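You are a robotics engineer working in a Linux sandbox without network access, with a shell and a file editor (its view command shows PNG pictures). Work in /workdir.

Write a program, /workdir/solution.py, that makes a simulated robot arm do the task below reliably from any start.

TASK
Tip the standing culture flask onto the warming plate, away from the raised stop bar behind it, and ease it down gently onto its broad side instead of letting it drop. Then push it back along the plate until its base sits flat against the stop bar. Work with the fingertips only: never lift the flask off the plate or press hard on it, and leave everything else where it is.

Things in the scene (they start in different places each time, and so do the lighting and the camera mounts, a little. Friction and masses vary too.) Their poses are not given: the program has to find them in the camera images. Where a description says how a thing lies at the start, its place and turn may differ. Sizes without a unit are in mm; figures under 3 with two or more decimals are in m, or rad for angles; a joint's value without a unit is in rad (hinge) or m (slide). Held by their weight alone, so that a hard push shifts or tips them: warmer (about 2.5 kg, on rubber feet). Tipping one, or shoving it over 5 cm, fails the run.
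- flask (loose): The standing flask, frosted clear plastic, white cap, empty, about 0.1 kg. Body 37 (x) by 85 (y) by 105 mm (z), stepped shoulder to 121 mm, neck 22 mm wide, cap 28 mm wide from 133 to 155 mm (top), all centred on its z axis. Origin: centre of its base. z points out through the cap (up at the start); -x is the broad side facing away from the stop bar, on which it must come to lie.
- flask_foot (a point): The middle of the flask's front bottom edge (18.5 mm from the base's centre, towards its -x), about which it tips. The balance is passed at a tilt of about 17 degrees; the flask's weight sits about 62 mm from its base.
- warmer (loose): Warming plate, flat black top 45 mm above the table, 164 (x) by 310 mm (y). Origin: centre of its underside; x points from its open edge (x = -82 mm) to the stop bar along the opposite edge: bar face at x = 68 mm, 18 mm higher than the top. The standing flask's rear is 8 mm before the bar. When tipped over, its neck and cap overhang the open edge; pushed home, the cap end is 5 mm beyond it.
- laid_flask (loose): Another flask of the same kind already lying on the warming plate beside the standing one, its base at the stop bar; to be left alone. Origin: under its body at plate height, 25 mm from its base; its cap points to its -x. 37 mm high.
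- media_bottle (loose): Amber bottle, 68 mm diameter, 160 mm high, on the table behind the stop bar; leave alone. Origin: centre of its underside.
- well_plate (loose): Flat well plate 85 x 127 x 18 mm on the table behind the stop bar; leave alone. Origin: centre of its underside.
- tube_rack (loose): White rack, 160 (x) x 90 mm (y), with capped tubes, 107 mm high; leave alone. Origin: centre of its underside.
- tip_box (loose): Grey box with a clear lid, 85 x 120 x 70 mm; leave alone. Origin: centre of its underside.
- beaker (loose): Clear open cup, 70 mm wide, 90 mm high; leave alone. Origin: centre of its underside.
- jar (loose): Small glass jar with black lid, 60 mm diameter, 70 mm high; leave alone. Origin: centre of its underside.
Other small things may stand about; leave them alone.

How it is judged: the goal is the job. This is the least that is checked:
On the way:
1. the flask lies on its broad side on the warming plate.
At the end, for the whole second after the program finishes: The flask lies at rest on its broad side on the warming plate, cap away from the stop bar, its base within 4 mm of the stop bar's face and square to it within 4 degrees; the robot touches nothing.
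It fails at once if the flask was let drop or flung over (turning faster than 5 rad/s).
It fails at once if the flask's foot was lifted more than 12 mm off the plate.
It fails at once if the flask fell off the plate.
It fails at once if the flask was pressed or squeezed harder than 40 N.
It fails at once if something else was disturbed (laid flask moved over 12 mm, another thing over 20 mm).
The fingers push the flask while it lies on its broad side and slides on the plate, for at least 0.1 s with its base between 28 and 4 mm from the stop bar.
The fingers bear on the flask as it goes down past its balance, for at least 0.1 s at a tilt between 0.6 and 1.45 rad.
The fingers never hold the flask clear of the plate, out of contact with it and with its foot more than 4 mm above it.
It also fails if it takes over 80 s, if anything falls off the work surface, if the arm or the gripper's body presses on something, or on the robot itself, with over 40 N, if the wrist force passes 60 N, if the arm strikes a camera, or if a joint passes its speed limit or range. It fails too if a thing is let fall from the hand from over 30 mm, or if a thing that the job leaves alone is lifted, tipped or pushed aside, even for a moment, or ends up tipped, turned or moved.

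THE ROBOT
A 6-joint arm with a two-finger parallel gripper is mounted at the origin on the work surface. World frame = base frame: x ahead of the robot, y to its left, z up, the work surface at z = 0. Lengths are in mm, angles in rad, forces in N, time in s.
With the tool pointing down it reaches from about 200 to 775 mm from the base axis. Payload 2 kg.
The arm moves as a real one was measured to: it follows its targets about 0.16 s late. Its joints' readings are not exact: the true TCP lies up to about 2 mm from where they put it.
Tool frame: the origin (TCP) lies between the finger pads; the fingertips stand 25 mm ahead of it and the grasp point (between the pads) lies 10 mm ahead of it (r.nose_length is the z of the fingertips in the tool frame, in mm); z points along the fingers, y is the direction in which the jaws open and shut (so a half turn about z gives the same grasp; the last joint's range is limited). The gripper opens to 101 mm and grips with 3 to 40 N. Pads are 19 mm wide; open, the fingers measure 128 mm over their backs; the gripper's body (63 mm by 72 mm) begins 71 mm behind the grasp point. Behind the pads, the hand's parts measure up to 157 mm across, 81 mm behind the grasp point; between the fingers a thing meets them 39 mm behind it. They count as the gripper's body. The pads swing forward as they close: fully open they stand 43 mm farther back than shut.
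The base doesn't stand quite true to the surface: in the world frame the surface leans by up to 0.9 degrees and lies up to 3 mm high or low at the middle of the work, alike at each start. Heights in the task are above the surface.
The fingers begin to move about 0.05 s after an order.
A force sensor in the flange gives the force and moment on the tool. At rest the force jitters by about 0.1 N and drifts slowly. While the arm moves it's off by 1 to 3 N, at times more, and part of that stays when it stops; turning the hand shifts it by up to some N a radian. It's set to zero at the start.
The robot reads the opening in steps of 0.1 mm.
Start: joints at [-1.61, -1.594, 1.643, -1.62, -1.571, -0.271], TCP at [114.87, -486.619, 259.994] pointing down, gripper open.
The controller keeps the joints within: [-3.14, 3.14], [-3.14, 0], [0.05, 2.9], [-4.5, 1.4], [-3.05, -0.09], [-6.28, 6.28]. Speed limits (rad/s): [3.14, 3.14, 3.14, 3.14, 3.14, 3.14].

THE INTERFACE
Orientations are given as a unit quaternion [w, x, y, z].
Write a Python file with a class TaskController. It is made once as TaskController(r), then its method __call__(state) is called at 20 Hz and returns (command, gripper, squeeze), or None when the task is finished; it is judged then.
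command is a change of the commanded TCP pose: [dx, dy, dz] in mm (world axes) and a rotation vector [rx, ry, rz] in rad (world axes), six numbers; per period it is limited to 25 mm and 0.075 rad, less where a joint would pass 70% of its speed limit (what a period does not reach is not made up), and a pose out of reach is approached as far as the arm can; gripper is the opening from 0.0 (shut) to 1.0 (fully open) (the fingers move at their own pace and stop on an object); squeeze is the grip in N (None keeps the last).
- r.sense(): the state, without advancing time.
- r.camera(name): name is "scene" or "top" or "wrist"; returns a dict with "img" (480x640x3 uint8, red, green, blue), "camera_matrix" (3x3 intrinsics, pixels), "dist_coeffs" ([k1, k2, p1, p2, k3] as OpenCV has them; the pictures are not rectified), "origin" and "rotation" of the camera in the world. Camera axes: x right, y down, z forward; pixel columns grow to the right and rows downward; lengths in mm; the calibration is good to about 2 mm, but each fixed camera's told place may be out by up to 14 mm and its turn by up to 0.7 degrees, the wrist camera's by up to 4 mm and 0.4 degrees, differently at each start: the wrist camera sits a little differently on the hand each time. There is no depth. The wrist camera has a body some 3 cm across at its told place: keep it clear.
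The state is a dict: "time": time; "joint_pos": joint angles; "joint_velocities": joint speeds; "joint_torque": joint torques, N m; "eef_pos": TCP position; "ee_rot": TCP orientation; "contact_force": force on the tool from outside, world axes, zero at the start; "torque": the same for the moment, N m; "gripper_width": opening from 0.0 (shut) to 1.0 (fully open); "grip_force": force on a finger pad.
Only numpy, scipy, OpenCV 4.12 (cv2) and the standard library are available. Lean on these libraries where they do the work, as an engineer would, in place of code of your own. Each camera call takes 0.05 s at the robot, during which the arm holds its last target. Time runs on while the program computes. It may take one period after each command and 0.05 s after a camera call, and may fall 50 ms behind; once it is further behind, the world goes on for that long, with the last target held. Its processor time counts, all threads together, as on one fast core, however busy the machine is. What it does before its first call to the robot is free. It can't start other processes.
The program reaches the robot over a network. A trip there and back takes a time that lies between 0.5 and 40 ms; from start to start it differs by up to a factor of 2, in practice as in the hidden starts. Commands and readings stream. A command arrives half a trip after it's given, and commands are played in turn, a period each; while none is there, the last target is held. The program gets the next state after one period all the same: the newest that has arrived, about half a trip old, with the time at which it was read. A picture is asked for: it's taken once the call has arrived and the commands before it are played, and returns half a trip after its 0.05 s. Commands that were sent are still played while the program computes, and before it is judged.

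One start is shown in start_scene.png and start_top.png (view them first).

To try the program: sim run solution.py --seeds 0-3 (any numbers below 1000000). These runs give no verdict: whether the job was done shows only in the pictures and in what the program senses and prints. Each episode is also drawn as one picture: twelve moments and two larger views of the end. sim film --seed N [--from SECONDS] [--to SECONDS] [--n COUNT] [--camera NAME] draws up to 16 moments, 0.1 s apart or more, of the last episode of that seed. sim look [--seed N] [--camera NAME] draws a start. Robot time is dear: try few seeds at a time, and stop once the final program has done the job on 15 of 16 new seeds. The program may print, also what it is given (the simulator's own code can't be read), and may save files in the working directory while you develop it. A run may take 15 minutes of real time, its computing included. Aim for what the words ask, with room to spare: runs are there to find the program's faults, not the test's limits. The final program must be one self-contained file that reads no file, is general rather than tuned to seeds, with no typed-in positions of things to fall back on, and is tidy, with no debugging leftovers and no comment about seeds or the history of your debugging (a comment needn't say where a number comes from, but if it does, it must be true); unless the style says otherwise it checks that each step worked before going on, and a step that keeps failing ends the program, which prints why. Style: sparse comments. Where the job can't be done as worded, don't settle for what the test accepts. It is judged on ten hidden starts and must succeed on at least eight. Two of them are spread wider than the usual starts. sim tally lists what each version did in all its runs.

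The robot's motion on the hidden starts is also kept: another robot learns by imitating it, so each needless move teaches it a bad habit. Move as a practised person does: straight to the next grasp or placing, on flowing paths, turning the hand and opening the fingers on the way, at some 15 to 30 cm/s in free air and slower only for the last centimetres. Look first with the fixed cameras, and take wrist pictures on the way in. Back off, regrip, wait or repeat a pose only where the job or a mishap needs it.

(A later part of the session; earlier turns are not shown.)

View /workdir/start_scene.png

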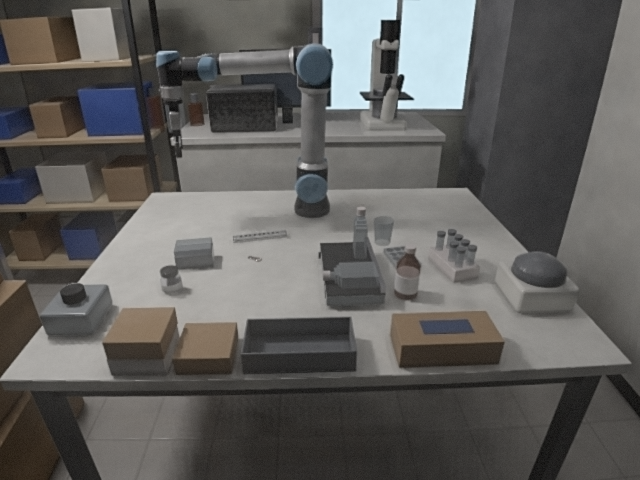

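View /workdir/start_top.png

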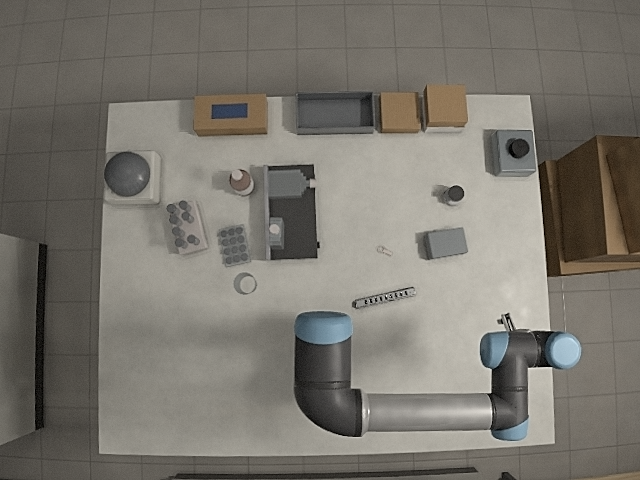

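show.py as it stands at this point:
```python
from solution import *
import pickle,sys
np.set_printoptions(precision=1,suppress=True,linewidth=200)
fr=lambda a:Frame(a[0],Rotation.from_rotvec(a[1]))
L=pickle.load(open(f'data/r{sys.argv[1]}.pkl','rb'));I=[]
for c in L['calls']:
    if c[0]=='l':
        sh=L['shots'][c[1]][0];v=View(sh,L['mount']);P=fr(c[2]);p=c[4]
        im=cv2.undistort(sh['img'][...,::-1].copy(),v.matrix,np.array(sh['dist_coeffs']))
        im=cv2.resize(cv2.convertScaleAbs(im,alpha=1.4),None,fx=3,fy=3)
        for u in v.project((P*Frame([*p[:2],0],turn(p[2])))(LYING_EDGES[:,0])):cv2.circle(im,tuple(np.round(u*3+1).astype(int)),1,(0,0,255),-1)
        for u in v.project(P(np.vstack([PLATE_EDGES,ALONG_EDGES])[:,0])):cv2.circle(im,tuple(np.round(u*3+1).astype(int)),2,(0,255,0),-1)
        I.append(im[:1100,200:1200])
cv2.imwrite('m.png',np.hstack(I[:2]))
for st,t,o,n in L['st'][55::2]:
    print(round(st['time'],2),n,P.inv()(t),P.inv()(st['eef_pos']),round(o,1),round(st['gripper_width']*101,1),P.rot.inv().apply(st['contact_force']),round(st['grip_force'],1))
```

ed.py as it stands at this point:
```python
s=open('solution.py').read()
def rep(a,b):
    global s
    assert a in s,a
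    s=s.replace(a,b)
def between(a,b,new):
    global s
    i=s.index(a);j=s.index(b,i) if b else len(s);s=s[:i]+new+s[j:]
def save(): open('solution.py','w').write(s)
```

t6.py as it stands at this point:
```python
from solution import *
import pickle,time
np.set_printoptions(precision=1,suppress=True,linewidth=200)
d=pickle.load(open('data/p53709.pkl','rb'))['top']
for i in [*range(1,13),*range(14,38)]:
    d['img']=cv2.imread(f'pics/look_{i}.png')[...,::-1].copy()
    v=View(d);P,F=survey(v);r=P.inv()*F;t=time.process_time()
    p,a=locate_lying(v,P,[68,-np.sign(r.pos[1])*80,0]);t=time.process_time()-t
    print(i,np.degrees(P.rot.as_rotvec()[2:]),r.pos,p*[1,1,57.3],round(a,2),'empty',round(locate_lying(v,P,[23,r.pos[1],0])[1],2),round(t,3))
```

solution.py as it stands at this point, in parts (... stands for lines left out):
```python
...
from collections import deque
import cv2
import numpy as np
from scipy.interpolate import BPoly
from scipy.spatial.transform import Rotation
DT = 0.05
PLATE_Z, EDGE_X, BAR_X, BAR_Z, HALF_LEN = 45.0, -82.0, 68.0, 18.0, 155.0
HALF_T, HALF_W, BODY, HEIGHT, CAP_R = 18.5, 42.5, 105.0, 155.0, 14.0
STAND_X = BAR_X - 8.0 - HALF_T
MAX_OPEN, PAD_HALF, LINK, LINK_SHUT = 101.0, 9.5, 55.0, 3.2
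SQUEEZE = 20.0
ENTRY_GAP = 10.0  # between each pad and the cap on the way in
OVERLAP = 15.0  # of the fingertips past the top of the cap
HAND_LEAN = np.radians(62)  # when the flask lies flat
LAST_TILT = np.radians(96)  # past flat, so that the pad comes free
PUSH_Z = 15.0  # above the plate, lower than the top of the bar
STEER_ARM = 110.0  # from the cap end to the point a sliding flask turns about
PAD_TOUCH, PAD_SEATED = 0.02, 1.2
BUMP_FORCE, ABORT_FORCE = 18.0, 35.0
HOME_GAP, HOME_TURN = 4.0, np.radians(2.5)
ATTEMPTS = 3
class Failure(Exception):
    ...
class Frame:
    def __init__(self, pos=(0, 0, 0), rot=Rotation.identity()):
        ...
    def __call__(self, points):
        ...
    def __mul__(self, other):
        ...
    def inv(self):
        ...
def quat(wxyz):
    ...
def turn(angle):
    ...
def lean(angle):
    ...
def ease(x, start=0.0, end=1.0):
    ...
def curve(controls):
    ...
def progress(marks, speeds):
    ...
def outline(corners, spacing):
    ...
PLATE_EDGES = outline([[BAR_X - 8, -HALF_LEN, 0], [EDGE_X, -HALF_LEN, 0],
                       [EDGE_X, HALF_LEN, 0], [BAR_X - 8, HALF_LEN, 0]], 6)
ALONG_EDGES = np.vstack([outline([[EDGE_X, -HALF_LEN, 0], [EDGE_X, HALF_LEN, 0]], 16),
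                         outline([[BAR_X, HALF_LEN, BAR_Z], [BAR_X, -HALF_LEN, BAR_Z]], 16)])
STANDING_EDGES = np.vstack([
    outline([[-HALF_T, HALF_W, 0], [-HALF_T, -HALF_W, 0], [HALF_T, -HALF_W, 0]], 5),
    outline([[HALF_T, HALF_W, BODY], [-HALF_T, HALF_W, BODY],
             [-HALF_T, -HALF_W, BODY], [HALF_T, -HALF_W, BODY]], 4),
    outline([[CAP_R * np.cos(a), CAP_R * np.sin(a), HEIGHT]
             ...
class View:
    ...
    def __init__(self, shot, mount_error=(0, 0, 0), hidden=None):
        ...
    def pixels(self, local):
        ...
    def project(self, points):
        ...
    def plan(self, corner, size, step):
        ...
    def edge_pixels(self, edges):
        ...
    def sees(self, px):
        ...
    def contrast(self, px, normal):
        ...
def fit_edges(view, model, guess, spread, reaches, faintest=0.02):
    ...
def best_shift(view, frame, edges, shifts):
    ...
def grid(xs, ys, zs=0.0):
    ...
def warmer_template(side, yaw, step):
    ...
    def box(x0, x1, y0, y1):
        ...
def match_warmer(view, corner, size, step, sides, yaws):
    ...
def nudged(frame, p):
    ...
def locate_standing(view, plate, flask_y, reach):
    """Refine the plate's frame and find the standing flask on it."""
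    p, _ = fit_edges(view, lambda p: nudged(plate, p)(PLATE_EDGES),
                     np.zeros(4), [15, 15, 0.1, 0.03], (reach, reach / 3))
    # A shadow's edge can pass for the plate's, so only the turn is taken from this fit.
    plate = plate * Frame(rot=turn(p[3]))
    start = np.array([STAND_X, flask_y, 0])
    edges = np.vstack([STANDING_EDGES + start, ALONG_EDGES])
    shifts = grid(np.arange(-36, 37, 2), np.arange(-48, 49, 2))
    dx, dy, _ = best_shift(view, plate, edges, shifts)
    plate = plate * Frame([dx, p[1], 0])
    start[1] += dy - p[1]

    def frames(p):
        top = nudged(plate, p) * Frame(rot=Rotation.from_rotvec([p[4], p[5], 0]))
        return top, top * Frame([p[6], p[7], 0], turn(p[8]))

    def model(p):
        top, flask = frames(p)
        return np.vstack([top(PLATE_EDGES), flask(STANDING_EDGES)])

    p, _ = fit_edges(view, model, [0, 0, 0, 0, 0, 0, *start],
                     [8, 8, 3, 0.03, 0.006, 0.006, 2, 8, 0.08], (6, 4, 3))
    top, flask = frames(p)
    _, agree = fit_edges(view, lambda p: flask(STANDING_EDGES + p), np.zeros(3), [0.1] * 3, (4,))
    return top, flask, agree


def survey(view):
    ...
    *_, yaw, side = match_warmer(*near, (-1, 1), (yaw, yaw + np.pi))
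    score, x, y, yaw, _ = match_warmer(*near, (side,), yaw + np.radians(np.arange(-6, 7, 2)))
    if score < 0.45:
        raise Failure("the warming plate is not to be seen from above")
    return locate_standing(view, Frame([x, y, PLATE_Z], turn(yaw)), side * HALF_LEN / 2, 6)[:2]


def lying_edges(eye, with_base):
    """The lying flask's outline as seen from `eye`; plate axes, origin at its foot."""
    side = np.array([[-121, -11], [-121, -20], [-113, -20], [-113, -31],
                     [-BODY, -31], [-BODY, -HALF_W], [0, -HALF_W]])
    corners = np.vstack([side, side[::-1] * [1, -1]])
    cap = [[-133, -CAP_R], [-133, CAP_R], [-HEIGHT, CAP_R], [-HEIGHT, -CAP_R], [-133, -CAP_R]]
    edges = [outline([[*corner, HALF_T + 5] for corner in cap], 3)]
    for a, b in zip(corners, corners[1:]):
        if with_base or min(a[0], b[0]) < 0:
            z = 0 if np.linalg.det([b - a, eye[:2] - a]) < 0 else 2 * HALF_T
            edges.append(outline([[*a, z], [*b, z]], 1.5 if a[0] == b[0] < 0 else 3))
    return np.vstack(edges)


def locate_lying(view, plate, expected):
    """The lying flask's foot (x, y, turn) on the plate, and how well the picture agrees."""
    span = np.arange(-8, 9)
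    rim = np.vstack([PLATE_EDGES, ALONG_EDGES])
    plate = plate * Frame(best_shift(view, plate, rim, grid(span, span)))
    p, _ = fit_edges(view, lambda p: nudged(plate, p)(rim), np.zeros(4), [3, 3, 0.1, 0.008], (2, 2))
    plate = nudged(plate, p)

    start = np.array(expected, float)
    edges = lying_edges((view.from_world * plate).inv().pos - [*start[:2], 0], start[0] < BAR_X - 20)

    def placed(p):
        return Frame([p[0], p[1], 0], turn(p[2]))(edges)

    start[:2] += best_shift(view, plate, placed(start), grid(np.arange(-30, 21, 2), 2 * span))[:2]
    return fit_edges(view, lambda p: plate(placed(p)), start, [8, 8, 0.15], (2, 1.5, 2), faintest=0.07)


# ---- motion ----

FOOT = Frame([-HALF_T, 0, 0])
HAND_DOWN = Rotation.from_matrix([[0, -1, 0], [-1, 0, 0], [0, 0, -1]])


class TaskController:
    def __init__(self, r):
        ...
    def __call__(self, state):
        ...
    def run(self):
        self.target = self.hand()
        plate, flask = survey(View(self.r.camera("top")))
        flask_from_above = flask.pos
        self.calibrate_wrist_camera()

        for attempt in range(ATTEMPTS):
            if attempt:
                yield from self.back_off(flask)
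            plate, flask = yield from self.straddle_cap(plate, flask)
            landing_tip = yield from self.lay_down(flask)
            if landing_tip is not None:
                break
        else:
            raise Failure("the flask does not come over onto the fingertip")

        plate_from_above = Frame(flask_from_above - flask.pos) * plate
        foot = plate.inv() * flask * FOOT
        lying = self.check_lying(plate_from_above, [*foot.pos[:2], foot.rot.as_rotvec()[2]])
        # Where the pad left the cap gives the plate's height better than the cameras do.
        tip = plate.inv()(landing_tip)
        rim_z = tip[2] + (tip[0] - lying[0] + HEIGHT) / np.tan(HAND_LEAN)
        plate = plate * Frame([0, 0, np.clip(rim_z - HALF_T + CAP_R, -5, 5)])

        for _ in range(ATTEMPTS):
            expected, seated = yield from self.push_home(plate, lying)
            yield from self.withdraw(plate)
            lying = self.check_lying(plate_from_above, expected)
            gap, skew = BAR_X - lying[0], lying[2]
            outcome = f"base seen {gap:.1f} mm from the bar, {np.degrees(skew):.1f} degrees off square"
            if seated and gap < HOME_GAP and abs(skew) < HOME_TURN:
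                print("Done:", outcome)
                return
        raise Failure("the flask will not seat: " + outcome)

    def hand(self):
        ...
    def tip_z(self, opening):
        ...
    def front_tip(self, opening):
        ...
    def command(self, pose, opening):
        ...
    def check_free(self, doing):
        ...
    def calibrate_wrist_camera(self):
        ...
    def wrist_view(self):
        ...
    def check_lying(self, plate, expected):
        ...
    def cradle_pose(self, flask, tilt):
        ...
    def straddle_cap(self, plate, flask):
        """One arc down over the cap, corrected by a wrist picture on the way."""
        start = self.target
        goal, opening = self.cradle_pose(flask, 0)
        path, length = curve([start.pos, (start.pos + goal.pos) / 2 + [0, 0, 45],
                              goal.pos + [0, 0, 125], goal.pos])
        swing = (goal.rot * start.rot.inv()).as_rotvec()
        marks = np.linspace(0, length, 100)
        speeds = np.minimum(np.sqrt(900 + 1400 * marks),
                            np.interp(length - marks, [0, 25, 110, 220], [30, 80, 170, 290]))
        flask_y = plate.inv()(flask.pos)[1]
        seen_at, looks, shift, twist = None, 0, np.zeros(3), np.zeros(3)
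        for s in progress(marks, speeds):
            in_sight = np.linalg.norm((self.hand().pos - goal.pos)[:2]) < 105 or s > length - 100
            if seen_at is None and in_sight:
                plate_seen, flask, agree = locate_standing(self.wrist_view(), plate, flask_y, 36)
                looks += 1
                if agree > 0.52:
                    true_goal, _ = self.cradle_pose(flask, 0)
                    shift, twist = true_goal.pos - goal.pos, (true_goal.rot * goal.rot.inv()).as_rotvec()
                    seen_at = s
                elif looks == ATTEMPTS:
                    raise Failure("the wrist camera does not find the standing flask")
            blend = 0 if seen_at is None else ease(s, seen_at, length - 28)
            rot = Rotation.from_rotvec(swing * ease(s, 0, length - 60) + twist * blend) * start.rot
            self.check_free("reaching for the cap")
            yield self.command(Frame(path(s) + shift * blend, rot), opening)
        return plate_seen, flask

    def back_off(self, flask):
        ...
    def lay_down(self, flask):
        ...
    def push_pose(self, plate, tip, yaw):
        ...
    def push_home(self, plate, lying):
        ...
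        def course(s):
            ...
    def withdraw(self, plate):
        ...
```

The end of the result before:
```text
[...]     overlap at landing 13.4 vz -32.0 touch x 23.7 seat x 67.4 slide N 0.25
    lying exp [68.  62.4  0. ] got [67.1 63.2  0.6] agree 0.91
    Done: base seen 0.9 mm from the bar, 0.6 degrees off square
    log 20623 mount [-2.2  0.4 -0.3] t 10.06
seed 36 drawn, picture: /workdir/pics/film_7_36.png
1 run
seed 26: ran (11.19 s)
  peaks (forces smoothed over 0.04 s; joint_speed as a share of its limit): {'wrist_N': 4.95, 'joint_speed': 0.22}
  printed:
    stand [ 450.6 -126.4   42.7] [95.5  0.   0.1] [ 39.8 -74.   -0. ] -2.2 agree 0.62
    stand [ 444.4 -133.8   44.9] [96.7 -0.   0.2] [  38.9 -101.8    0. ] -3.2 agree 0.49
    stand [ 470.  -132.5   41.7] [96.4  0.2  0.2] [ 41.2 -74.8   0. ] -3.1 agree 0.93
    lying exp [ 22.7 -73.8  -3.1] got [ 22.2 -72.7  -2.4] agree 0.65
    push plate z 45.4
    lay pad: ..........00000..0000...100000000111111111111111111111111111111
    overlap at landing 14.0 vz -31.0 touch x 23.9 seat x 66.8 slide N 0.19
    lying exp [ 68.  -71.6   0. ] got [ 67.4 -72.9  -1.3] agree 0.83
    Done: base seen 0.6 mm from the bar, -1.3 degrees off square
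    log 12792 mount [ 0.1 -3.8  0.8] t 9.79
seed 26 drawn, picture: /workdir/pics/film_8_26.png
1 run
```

```bash
cd /workdir; cat > show.py <<'E'
import solution
from solution import *
import pickle,sys
fr=lambda a:Frame(a[0],Rotation.from_rotvec(a[1]))
fe=solution.fit_edges;got=[]
def spy(view,model,*a,**k):
    o=fe(view,model,*a,**k);got.append(model(o[0])[:,0]);return o
solution.fit_edges=spy
I=[]
for k in sys.argv[2:]:
  L=pickle.load(open(f'data/r{k}.pkl','rb'))
  for c in L['calls'][1:]:
    if c[0] not in sys.argv[1]:continue
    sh=L['shots'][c[1]][0];got.clear()
    if c[0]=='l':
        v=View(sh);print(k,locate_lying(v,fr(c[2]),c[3]));z=6;pts=np.vstack(got);ctr=v.project(got[-1]).mean(0)
    else:
        v=View(sh,L['mount']);z=1.5;pts=np.vstack([fr(c[5])(PLATE_EDGES[:,0]),fr(c[6])(STANDING_EDGES[:,0])]);ctr=np.array([200,160])
    im=cv2.undistort(sh['img'][...,::-1].copy(),v.matrix,np.array(sh['dist_coeffs']))
    im=cv2.warpAffine(cv2.convertScaleAbs(im,alpha=1.4),np.c_[np.eye(2)*z,240-ctr*z],(480,480),flags=cv2.INTER_CUBIC)
    for u in v.project(pts):cv2.circle(im,tuple(np.round((u-ctr)*z+240).astype(int)),1,(0,0,255),-1)
    I.append(im)
while len(I)%4:I.append(I[0]*0)
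cv2.imwrite('m.png',np.vstack([np.hstack(I[k:k+4]) for k in range(0,len(I),4)]))
E
python3 show.py ls 36993 20623 12792 >/dev/null;  sim film --seed 21 --from 7.5 --to 11 --n 12 --camera wrist
```

View /workdir/m.png

```text
picture: /workdir/pics/part_1_21.png
```

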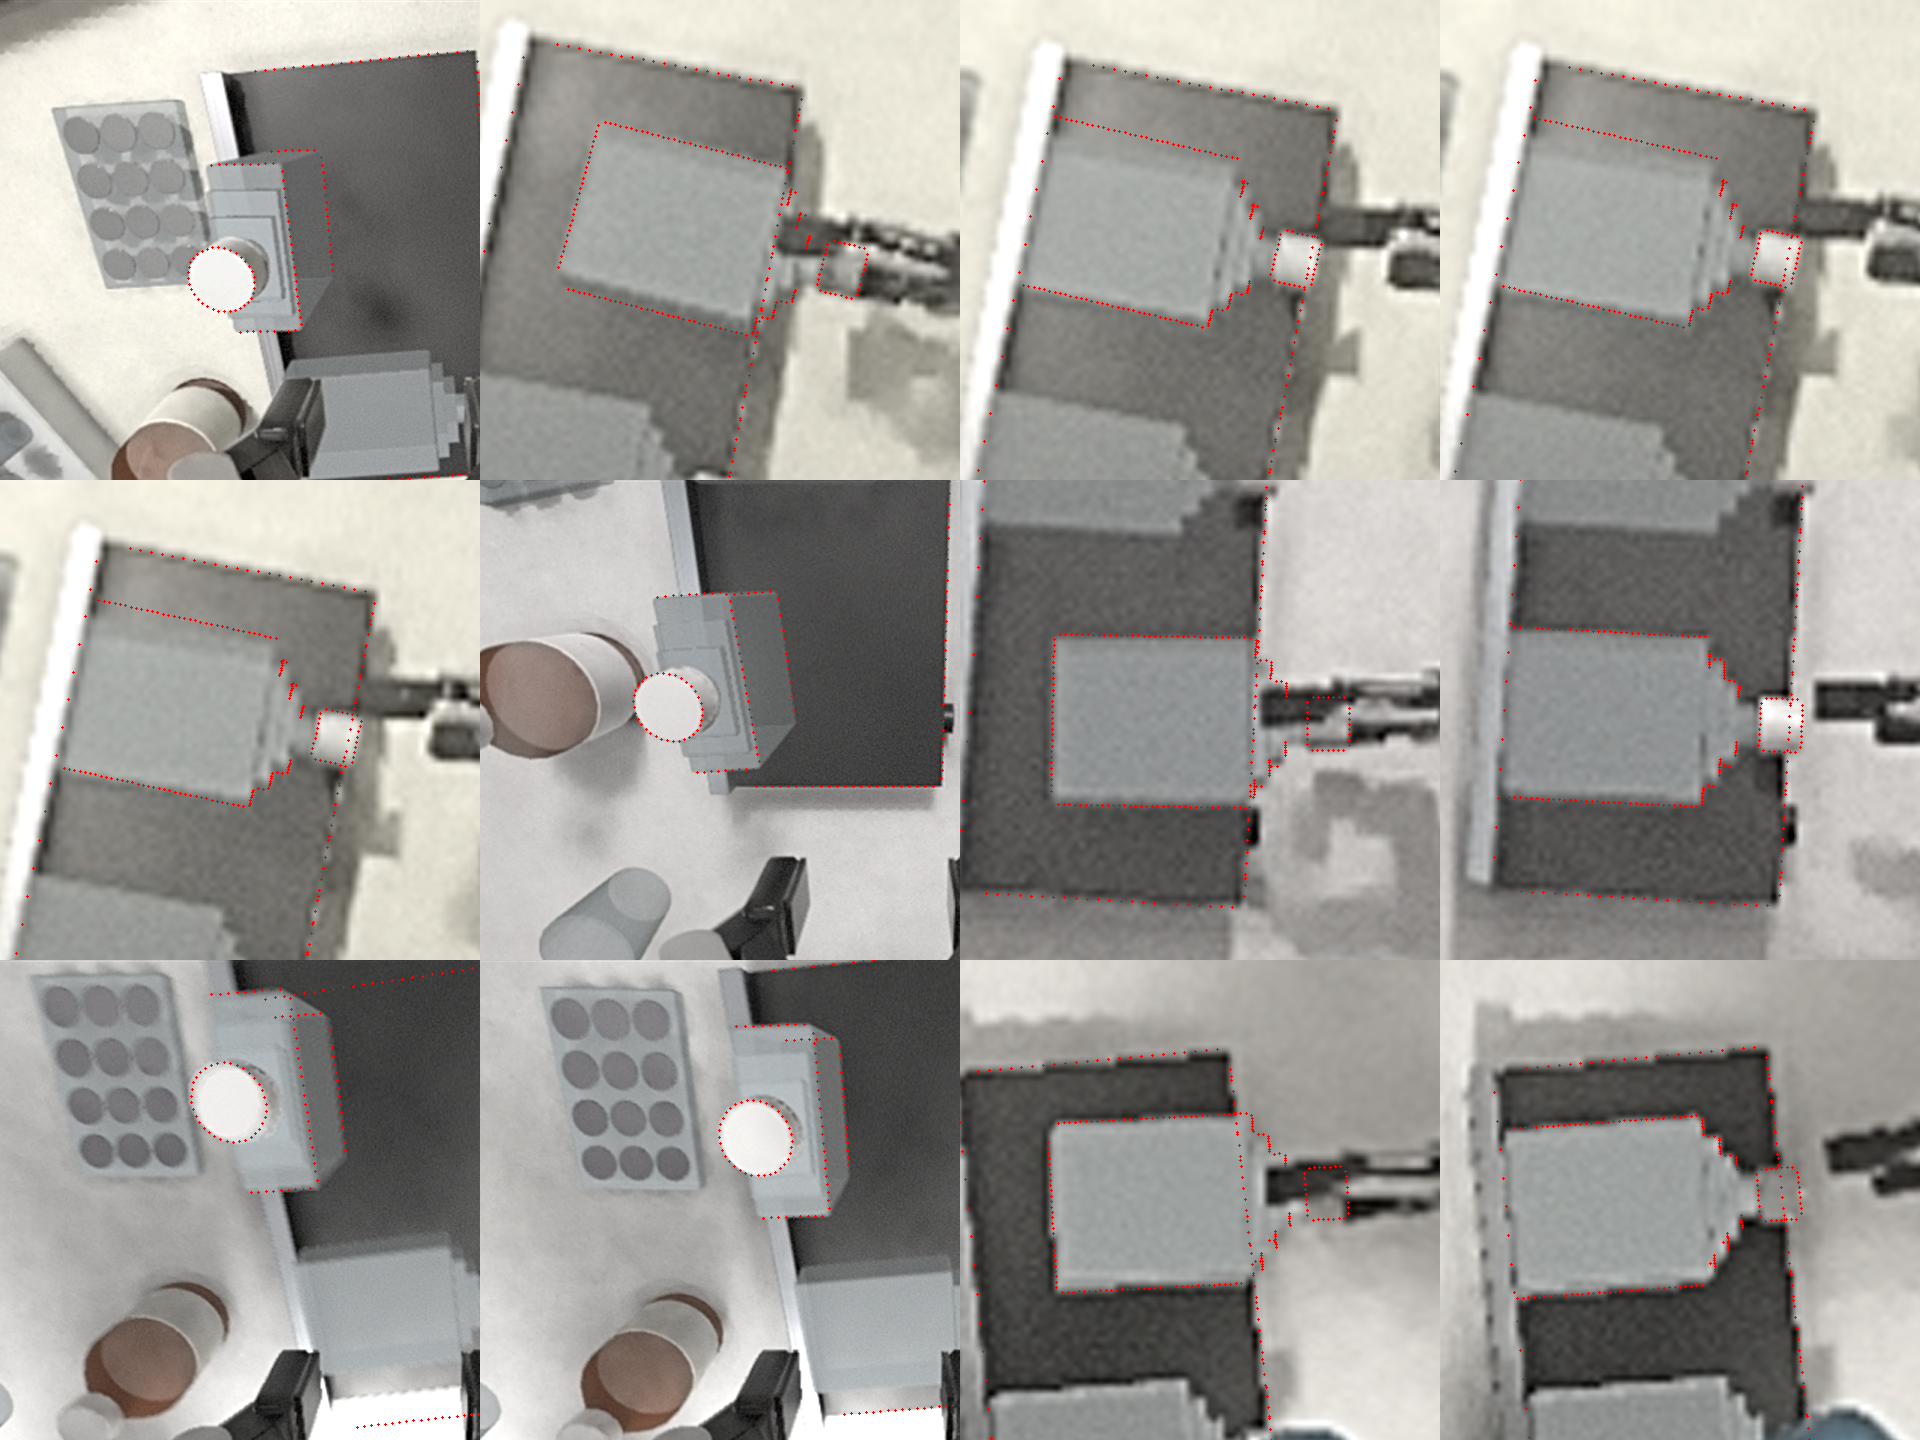

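```bash
cd /workdir; cat > rect.py <<'E'
from solution import *
import pickle,sys
fr=lambda a:Frame(a[0],Rotation.from_rotvec(a[1]))
I=[]
for k in sys.argv[2:]:
  L=pickle.load(open(f'data/r{k}.pkl','rb'))
  C=[c for c in L['calls'] if c[0]=='l']
  for c in (C if sys.argv[1]=='all' else C[-1:]):
    v=View(L['shots'][c[1]][0]);T=v.from_world*fr(c[2]);p=c[4];o=np.array([-110,p[1]+80,37])
    H=v.matrix@np.column_stack([T.rot.as_matrix()[:,:2]*[1,-1]/2.4,T(o)])
    im=cv2.warpPerspective(v.img,H,(480,384),flags=cv2.INTER_CUBIC|cv2.WARP_INVERSE_MAP)
    if sys.argv[1]=='all':
      for x0 in (p[0]-92,p[0]-55,p[0]-18):
        u=int((x0+110)*2.4);g=np.gradient(im[:,u-20:u+20].mean(1));print(round(x0),(o[1]-(50+g[50:130].argmax())/2.4).round(1),(o[1]-(250+g[250:330].argmin())/2.4).round(1),end=' | ')
      print()
    I.append(cv2.normalize(im,None,0,255,cv2.NORM_MINMAX).astype(np.uint8))
while len(I)%4:I.append(I[0]*0)
cv2.imwrite('m.png',np.vstack([np.hstack(I[k:k+4]) for k in range(0,len(I),4)]))
E
python3 rect.py all 36993 20623 12792
```

View /workdir/m.png

View /workdir/pics/part_1_21.png

```text
-70 -13.3 -98.3 | -33 -16.3 -101.3 | 4 -19.2 -95.4 | 
-24 -17.4 -102.4 | 13 -17.8 -95.3 | 50 -17.4 -102.4 | 
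-26 -18.5 -103.5 | 11 -18.1 -95.6 | 48 -17.7 -95.6 | 
-25 -19.0 -104.0 | 12 -18.2 -95.7 | 49 -17.7 -95.7 | 
-68 106.0 20.5 | -31 108.0 22.6 | 6 110.1 24.7 | 
-25 108.2 23.2 | 12 107.4 22.4 | 49 109.4 24.0 | 
-70 -19.4 -109.4 | -33 -22.7 -113.1 | 4 -23.5 -114.0 | 
-25 -24.1 -113.3 | 12 -24.1 -114.1 | 49 -24.9 -114.5 |
```

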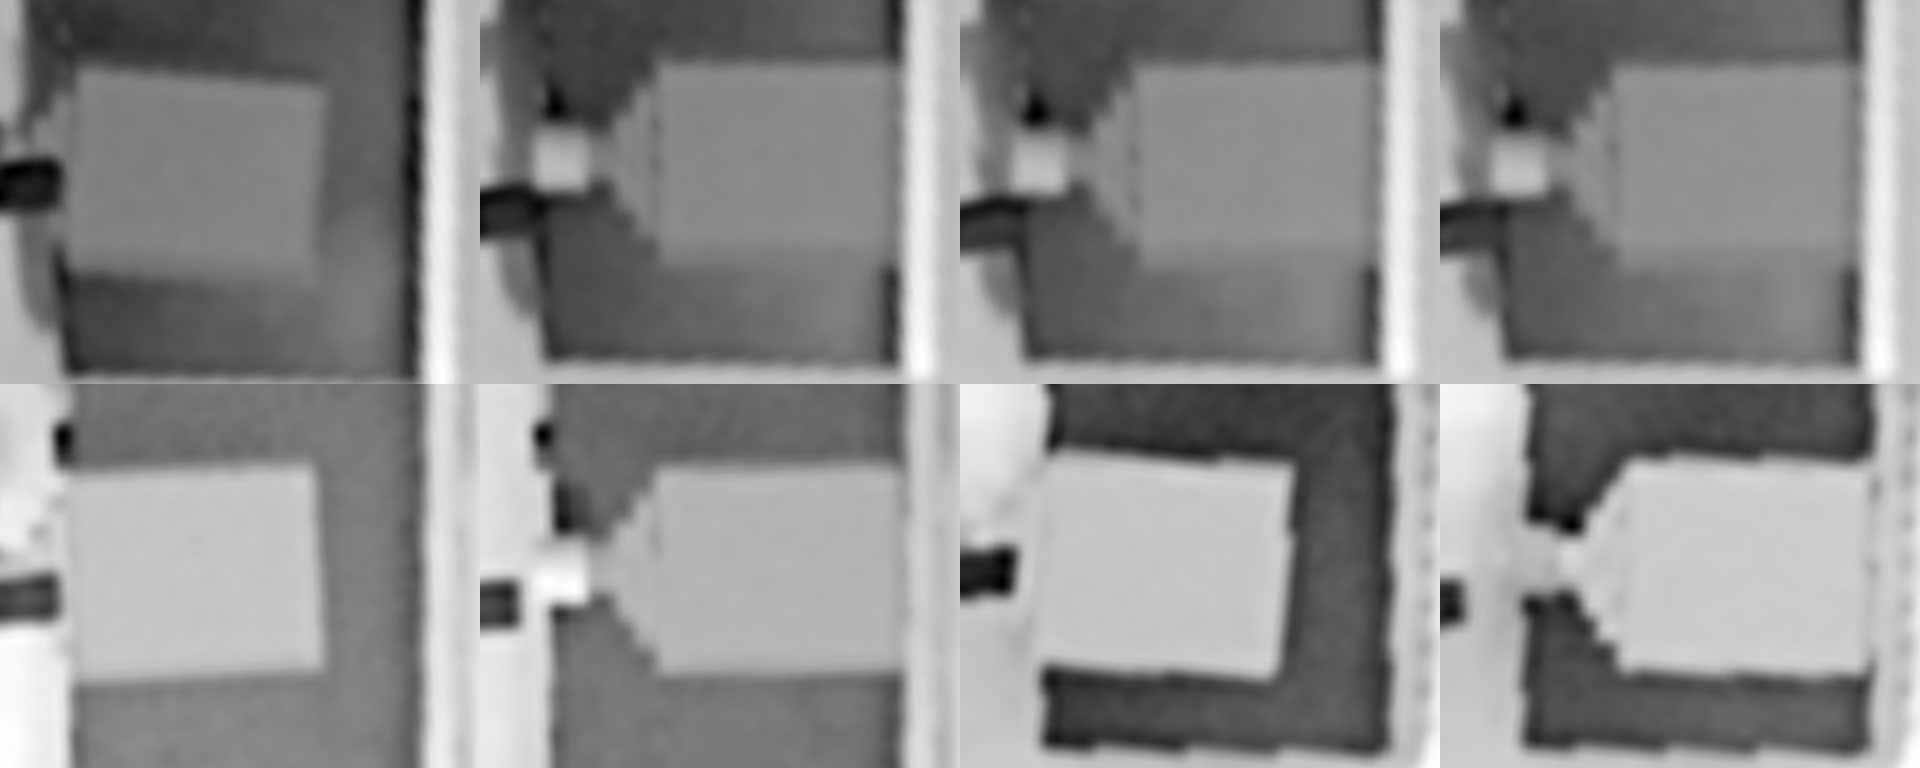

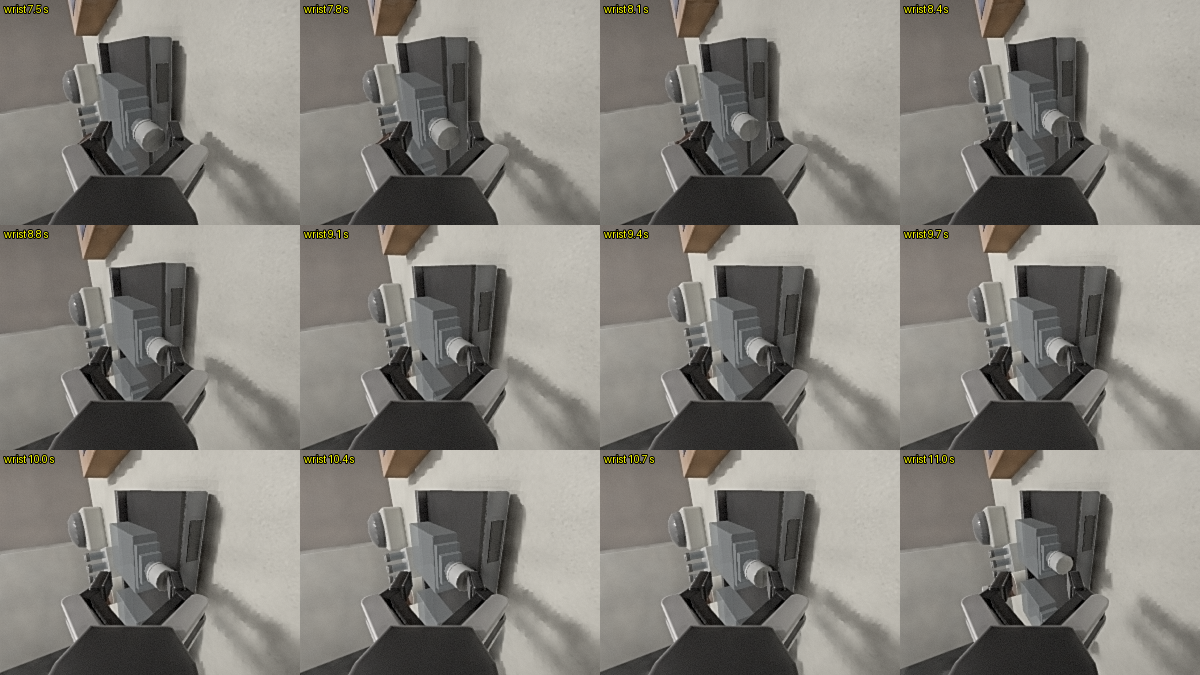

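```bash
cd /workdir; python3 - <<'E'
from ed import *
between('    span = np.arange(-8, 9)\n    rim','    start = np.array(expected','')
rep("grid(np.arange(-30, 21, 2), 2 * span)","grid(np.arange(-30, 21, 2), np.arange(-16, 17))")
rep('def lying_edges','''def register(view, plate, flask):
    """The plate's frame as a fixed camera places it, given the known layout on the plate."""
    edges = np.vstack([PLATE_EDGES[::2], ALONG_EDGES, (plate.inv() * flask)(STANDING_EDGES)])
    span = np.arange(-44, 45, 2)
    plate = plate * Frame(best_shift(view, plate, edges, grid(span, span)))
    p, _ = fit_edges(view, lambda p: nudged(plate, p)(edges), np.zeros(4), [3, 3, 0.1, 0.004], (1.5, 1.5))
    return nudged(plate, p)


def lying_edges''')
rep('''        plate, flask = survey(View(self.r.camera("top")))
        flask_from_above = flask.pos
''','''        overview = View(self.r.camera("top"))
        plate, flask = survey(overview)
''')
between('        plate_from_above = Frame','        # Where the pad','''        plate_from_above = register(overview, plate, flask)
        foot = plate.inv() * flask * FOOT
        expected = np.r_[foot.pos[:2], foot.rot.as_rotvec()[2]]
        lying = self.check_lying(plate_from_above, expected)
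        if np.all(np.abs(lying - expected) < [6, 5, 0.05]):
            lying = (lying + expected) / 2
''')
rep('< 105 or s > length - 100','< 90 or s > length - 95')
rep('ease(s, 0, length - 60)','ease(s, 0, 0.84 * length)')
rep('agree > 0.52','agree > 0.55')
rep('''    plate = plate * Frame([dx, p[1], 0])
    start[1] += dy - p[1]
''','''    along = best_shift(view, plate, PLATE_EDGES, grid(dx, np.arange(-40, 41)))
    plate = plate * Frame(along)
    start[1] += dy - along[1]
''')
save()
E
cat > t7.py <<'E'
from solution import *
import pickle,sys,time
np.set_printoptions(precision=1,suppress=True)
fr=lambda a:Frame(a[0],Rotation.from_rotvec(a[1]))
for k in sys.argv[1:]:
  L=pickle.load(open(f'data/r{k}.pkl','rb'));c=[c for c in L['calls'] if c[0]=='s'][-1]
  v=View(L['shots'][0][0]);t=time.process_time();P=register(v,fr(c[5]),fr(c[6]));print(k,P.pos-c[5][0],np.degrees(P.rot.as_rotvec()-c[5][1]),round(time.process_time()-t,3))
  for c in L['calls']:
    if c[0]=='l':p,a=locate_lying(View(L['shots'][c[1]][0]),P,c[3]);print(' ',np.array(c[3])*[1,1,57.3],p*[1,1,57.3],round(a,2))
E
OMP_NUM_THREADS=1 python3 t7.py 36993 20623 12792
```

```text
36993 [18.  16.4 -0. ] [ 0.  -0.  -0.2] 0.054
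  [ 23.9 -64.2  -3.5] [ 21.5 -72.8  -7.4] 0.61
  [ 68.  -63.1   0. ] [ 68.  -70.3  -3.3] 0.68
  [ 68.  -68.3   0. ] [ 67.1 -70.5  -2.7] 0.67
  [ 68.  -69.6   0. ] [ 67.1 -70.7  -2.3] 0.67
20623 [-3.7 -5.  -0. ] [ 0.   0.  -0.1] 0.041
  [23.5 66.4  3.6] [22.8 65.2  2.4] 0.7
  [68.  62.4  0. ] [66.9 64.4  0.5] 0.93
12792 [-19.5   4.4   0.1] [-0.   0.  -0.1] 0.04
  [ 22.7 -73.8  -3.1] [ 22.2 -73.4  -2.7] 0.65
  [ 68.  -71.6   0. ] [ 68.4 -73.   -1.6] 0.83
```

```bash
cd /workdir; python3 - <<'E'
from ed import *
between('    start = np.array(expected','# ---- motion','''    start = np.r_[expected, 0, 0]
    edges = lying_edges((view.from_world * plate).inv().pos - [*start[:2], 0], start[0] < BAR_X - 20)
    # The light decides whether a clear side shows its upper or lower edge, so each may shift.
    body = edges[:, :1, :1] > -125
    left, right = (body & (sign * edges[:, :1, 1:2] > 0) for sign in (1, -1))

    def placed(p):
        return Frame([p[0], p[1], 0], turn(p[2]))(edges + (p[3] * left + p[4] * right) * [0, 1, 0])

    start[:2] += best_shift(view, plate, placed(start), grid(np.arange(-30, 21, 2), np.arange(-16, 17)))[:2]
    p, agree = fit_edges(view, lambda p: plate(placed(p)), start, [8, 8, 0.1, 5, 5], (3, 2, 2), faintest=0.07)
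    return p[:3], agree


''')
rep('''        if np.all(np.abs(lying - expected) < [6, 5, 0.05]):
            lying = (lying + expected) / 2
''','''        if np.all(np.abs(lying - expected) < [5, 10, 0.05]):
            lying = expected  # it has not slipped, and the wrist camera's measure is the finer
''')
rep("span = np.arange(-44, 45, 2)","span = np.arange(-45, 46, 3)")
rep("(1.5, 1.5))","(2, 1.5))")
save()
E
export OMP_NUM_THREADS=1;python3 t7.py 36993 20623 12792; python3 t6.py | cut -d']' -f3- | paste - - -; cat solution.py hook.py > dev.py; sim run dev.py --seeds 100-104
```

```text
36993 [18.  16.5 -0. ] [ 0.  -0.  -0.2] 0.026
  [ 23.9 -64.2  -3.5] [ 22.4 -66.2  -5. ] 0.8
  [ 68.  -63.1   0. ] [ 68.4 -63.8  -0.9] 0.79
  [ 68.  -68.3   0. ] [ 67.9 -63.6  -0.1] 0.78
  [ 68.  -69.6   0. ] [ 67.9 -64.3   0. ] 0.77
20623 [-3.7 -4.9 -0. ] [ 0.   0.  -0.1] 0.018
  [23.5 66.4  3.6] [22.7 66.6  2.5] 0.7
  [68.  62.4  0. ] [66.8 65.7  0.8] 0.91
12792 [-19.3   4.4   0.1] [-0.   0.  -0.1] 0.02
  [ 22.7 -73.8  -3.1] [ 22.1 -74.9  -2.5] 0.65
  [ 68.  -71.6   0. ] [ 68.3 -71.3  -1.2] 0.83
 [ 67.7 -72.9  -1.2] 0.82 empty 0.28 0.016	 [ 67.  -79.1  -0.7] 0.89 empty 0.29 0.016	 [ 66.4 -74.2   0.2] 0.87 empty 0.23 0.017
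 [65.9 88.7  0. ] 0.95 empty 0.3 0.015	 [67.2 69.1  0.1] 0.94 empty 0.22 0.015	 [ 71.5 -70.   -0.5] 0.85 empty 0.31 0.014
 [65.7 77.3  0.2] 0.92 empty 0.42 0.014	 [66.7 74.1 -0.3] 0.93 empty 0.28 0.014	 [ 66.4 -81.8  -0.5] 0.91 empty 0.43 0.015
 [65.4 78.8  0.2] 0.87 empty 0.19 0.014	 [ 65.6 -83.5  -0.5] 0.9 empty 0.25 0.014	 [ 68.7 -66.9  -0.8] 0.87 empty 0.23 0.016
 [66.1 78.4  0.2] 0.89 empty 0.33 0.014	 [67.8 85.  -0. ] 0.9 empty 0.3 0.015	 [ 66.1 -84.7   0.2] 0.75 empty 0.19 0.015
 [67.3 66.4 -0.2] 0.95 empty 0.25 0.014	 [66.1 69.   0.2] 0.91 empty 0.42 0.014	 [65.5 84.   0.1] 0.9 empty 0.4 0.014
 [66.1 76.7  0.1] 0.93 empty 0.42 0.014	 [68.7 78.3 -0.2] 0.95 empty 0.31 0.015	 [67.7 76.4 -0.4] 0.92 empty 0.32 0.014
 [ 68.8 -68.4  -0.3] 0.88 empty 0.28 0.017	 [ 66.5 -75.9  -0.7] 0.88 empty 0.23 0.014	 [ 66.4 -84.4  -0.6] 0.81 empty 0.18 0.014
 [66.  70.2  0.3] 0.91 empty 0.25 0.015	 [ 66.8 -71.1  -0.8] 0.87 empty 0.37 0.014	 [ 67.5 -81.1  -0.5] 0.86 empty 0.21 0.014
 [ 67.2 -88.5  -0.6] 0.85 empty 0.14 0.014	 [65.8 76.7  0.1] 0.89 empty 0.14 0.015	 [ 65.6 -82.9  -0.7] 0.87 empty 0.17 0.015
 [68.4 74.6 -0.7] 0.9 empty 0.33 0.015	 [ 68.2 -78.7  -0.3] 0.91 empty 0.31 0.014	 [66.1 82.3 -0.2] 0.91 empty 0.29 0.015
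 [67.5 86.1 -0.1] 0.87 empty 0.27 0.018	 [ 66.6 -79.   -1. ] 0.85 empty 0.21 0.015	 [ 67.  -77.   -0.1] 0.88 empty 0.24 0.015
seed 100: ran (11.93 s)
  peaks (forces smoothed over 0.04 s; joint_speed as a share of its limit): {'wrist_N': 5.35, 'joint_speed': 0.23}
  printed:
    stand [576.6 102.6  43.9] [76.7  0.   0. ] [ 42.1 -72.5   0. ] 1.8 agree 0.64
    stand [583.3 125.7  45.1] [77.1 -0.3  0.2] [ 40.9 -74.9   0. ] 3.2 agree 0.73
    lying exp [ 22.4 -75.9   3.2] got [ 22.  -76.6   3.6] agree 0.8
    push plate z 46.7
    lay pad: .........20.......0000..1000000000000000111111111111111111111111
    overlap at landing 13.4 vz -31.0 touch x 24.5 seat x 66.9 slide N 0.25
    lying exp [ 68.  -77.4   0. ] got [ 68.  -76.4   0.1] agree 0.9
    Done: base seen 0.0 mm from the bar, 0.1 degrees off square
    log 95223 mount [-0.8 -2.8  0.5] t 10.54
seed 101: stopped at 5.92 s: the arm or the gripper's body pressed on something with over 40 N (gripper body on tip_box_c1) (5.92 s)
  peaks (forces smoothed over 0.04 s; joint_speed as a share of its limit): {'wrist_N': 44.05, 'joint_speed': 0.24}
  printed:
    stand [ 491.8 -107.6   44.2] [92.7  0.1  0. ] [40.7 71.7  0. ] -0.8 agree 0.56
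    stand [ 487.8 -103.1   40.4] [93.2 -0.1  0.2] [42.  69.3  0. ] -1.2 agree 0.84
seed 102: ran (11.68 s, 0.05 s of it while the program computed)
  peaks (forces smoothed over 0.04 s; joint_speed as a share of its limit): {'wrist_N': 6.14, 'joint_speed': 0.24}
  printed:
    stand [603.1  -5.4  45.2] [84.4 -0.1  0.2] [40.6 70.3  0. ] 1.3 agree 0.86
    stand [585.  -17.1  40. ] [84.7 -0.1  0.1] [41.9 70.   0. ] 0.6 agree 0.91
    lying exp [23.4 69.8  0.6] got [23.  65.9  0.5] agree 0.78
    push plate z 45.0
    lay pad: ..........0.......000.....00000000000000001111111111111111111
    overlap at landing 13.4 vz -33.0 touch x 25.5 seat x 69.1 slide N 0.23
    lying exp [68.  69.6  0. ] got [67.6 69.3 -0.3] agree 0.86
    Done: base seen 0.4 mm from the bar, -0.3 degrees off square
    log 46144 mount [-0.4  2.1 -0.5] t 10.29
seed 103: ran (11.48 s)
  peaks (forces smoothed over 0.04 s; joint_speed as a share of its limit): {'wrist_N': 5.62, 'joint_speed': 0.22}
  printed:
    stand [482.2 -92.6  43.7] [1.003e+02 0.000e+00 1.000e-01] [ 40.  -80.7   0. ] 1.1 agree 0.58
    stand [ 478.3 -121.2   41. ] [ 1.006e+02  0.000e+00 -1.000e-01] [ 41.8 -84.2   0. ] 1.8 agree 0.79
    lying exp [ 23.4 -84.8   1.8] got [ 23.5 -84.6   0.9] agree 0.82
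    push plate z 45.4
    lay pad: .........0011...00000....0000000000001111111111111111111111111
    overlap at landing 13.4 vz -32.0 touch x 25.8 seat x 69.1 slide N 0.32
    lying exp [ 68.  -85.6   0. ] got [ 68.7 -84.5  -0.2] agree 0.93
    Done: base seen -0.7 mm from the bar, -0.2 degrees off square
    log 2465 mount [-2.5 -2.   0.2] t 10.11
seed 104: ran (11.88 s)
  peaks (forces smoothed over 0.04 s; joint_speed as a share of its limit): {'wrist_N': 5.43, 'joint_speed': 0.22}
  printed:
    stand [541.4  13.6  42.7] [79.3  0.1  0.3] [ 40.5 -70.3   0. ] 1.2 agree 0.83
    stand [557.9   3.5  41.2] [79.7 -0.1  0.1] [ 42.2 -69.3   0. ] -0.6 agree 0.81
    lying exp [ 23.7 -69.1  -0.6] got [ 22.3 -69.8  -0.8] agree 0.75
    push plate z 45.8
    lay pad: .........00......0000.....000000000001111111111111111111111111
    overlap at landing 13.3 vz -32.0 touch x 25.8 seat x 69.1 slide N 0.44
    lying exp [ 68.  -68.8   0. ] got [ 67.9 -66.7   0. ] agree 0.9
    Done: base seen 0.1 mm from the bar, 0.0 degrees off square
    log 34183 mount [ 0.4 -2.7  0.6] t 10.5
seed 100 drawn, picture: /workdir/pics/film_13_100.png
seed 101 drawn, picture: /workdir/pics/film_13_101.png
seed 102 drawn, picture: /workdir/pics/film_13_102.png
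seed 103 drawn, picture: /workdir/pics/film_13_103.png
seed 104 drawn, picture: /workdir/pics/film_13_104.png
5 run
```

View /workdir/pics/film_13_101.png

```bash
cd /workdir; mkdir -p tops; for s in $(seq 200 399); do f=$(sim look --seed $s --camera top | cut -d' ' -f2); cp $f tops/$s.png; done; cat > t8.py <<'E'
from solution import *
import pickle
d=pickle.load(open('data/p53709.pkl','rb'))['top'];A=[]
for i in range(200,400):
    d['img']=cv2.imread(f'tops/{i}.png')[...,::-1].copy()
    try:P,F=survey(View(d))
    except Failure as e:print(i,e);continue
    r=P.inv()*F;A.append([i,*P.pos[:2],np.degrees(P.rot.as_rotvec()[2]),*r.pos[:2],np.degrees(r.rot.as_rotvec()[2]),*F.pos[:2]])
A=np.array(A);np.save('data/A.npy',A);np.set_printoptions(precision=1,suppress=True);print(A.min(0),A.max(0),np.sort(abs(A[:,5]))[[0,1,2,-3,-2,-1]])
I=[]
for a in A[np.argsort(A[:,2])[:20]]:
    im=cv2.imread(f'tops/{int(a[0])}.png')[80:340,220:540].copy();cv2.putText(im,str(int(a[0])),(5,250),0,.6,(0,0,255),2);I.append(im)
cv2.imwrite('m.png',np.vstack([np.hstack(I[k:k+5]) for k in range(0,20,5)]))
E
OMP_NUM_THREADS=1 python3 t8.py
```

View /workdir/m.png

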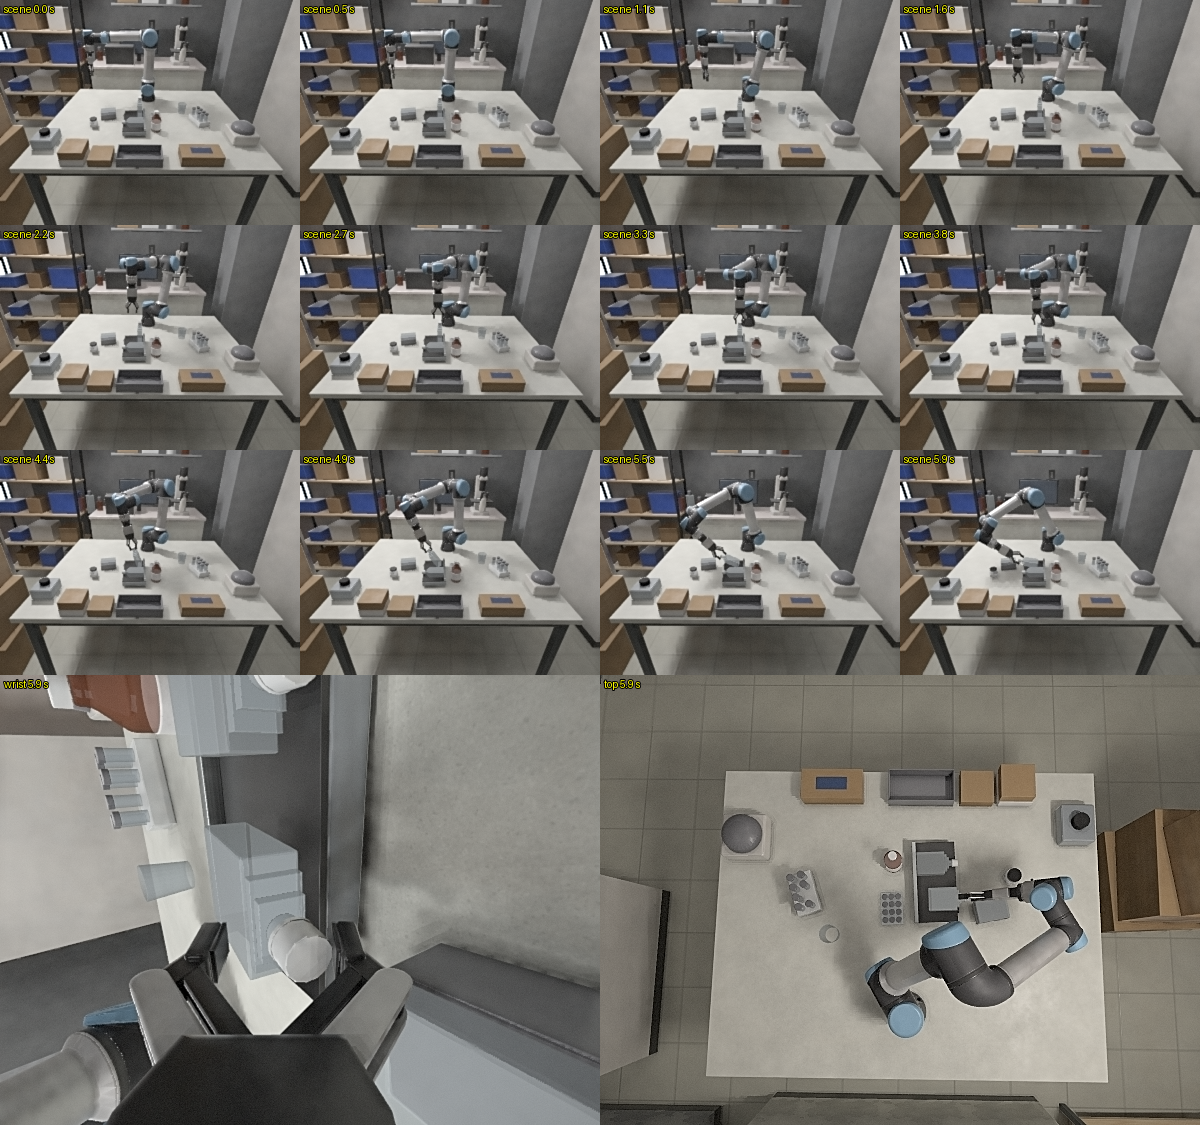

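```text
[ 200.   384.1 -170.5   74.    37.5  -87.8   -4.2  338.6 -135.1] [399.  644.5 213.4 177.9  43.8  96.8   6.3 725.4 257.1] [32.4 60.8 62.9 89.6 90.9 96.8]
```

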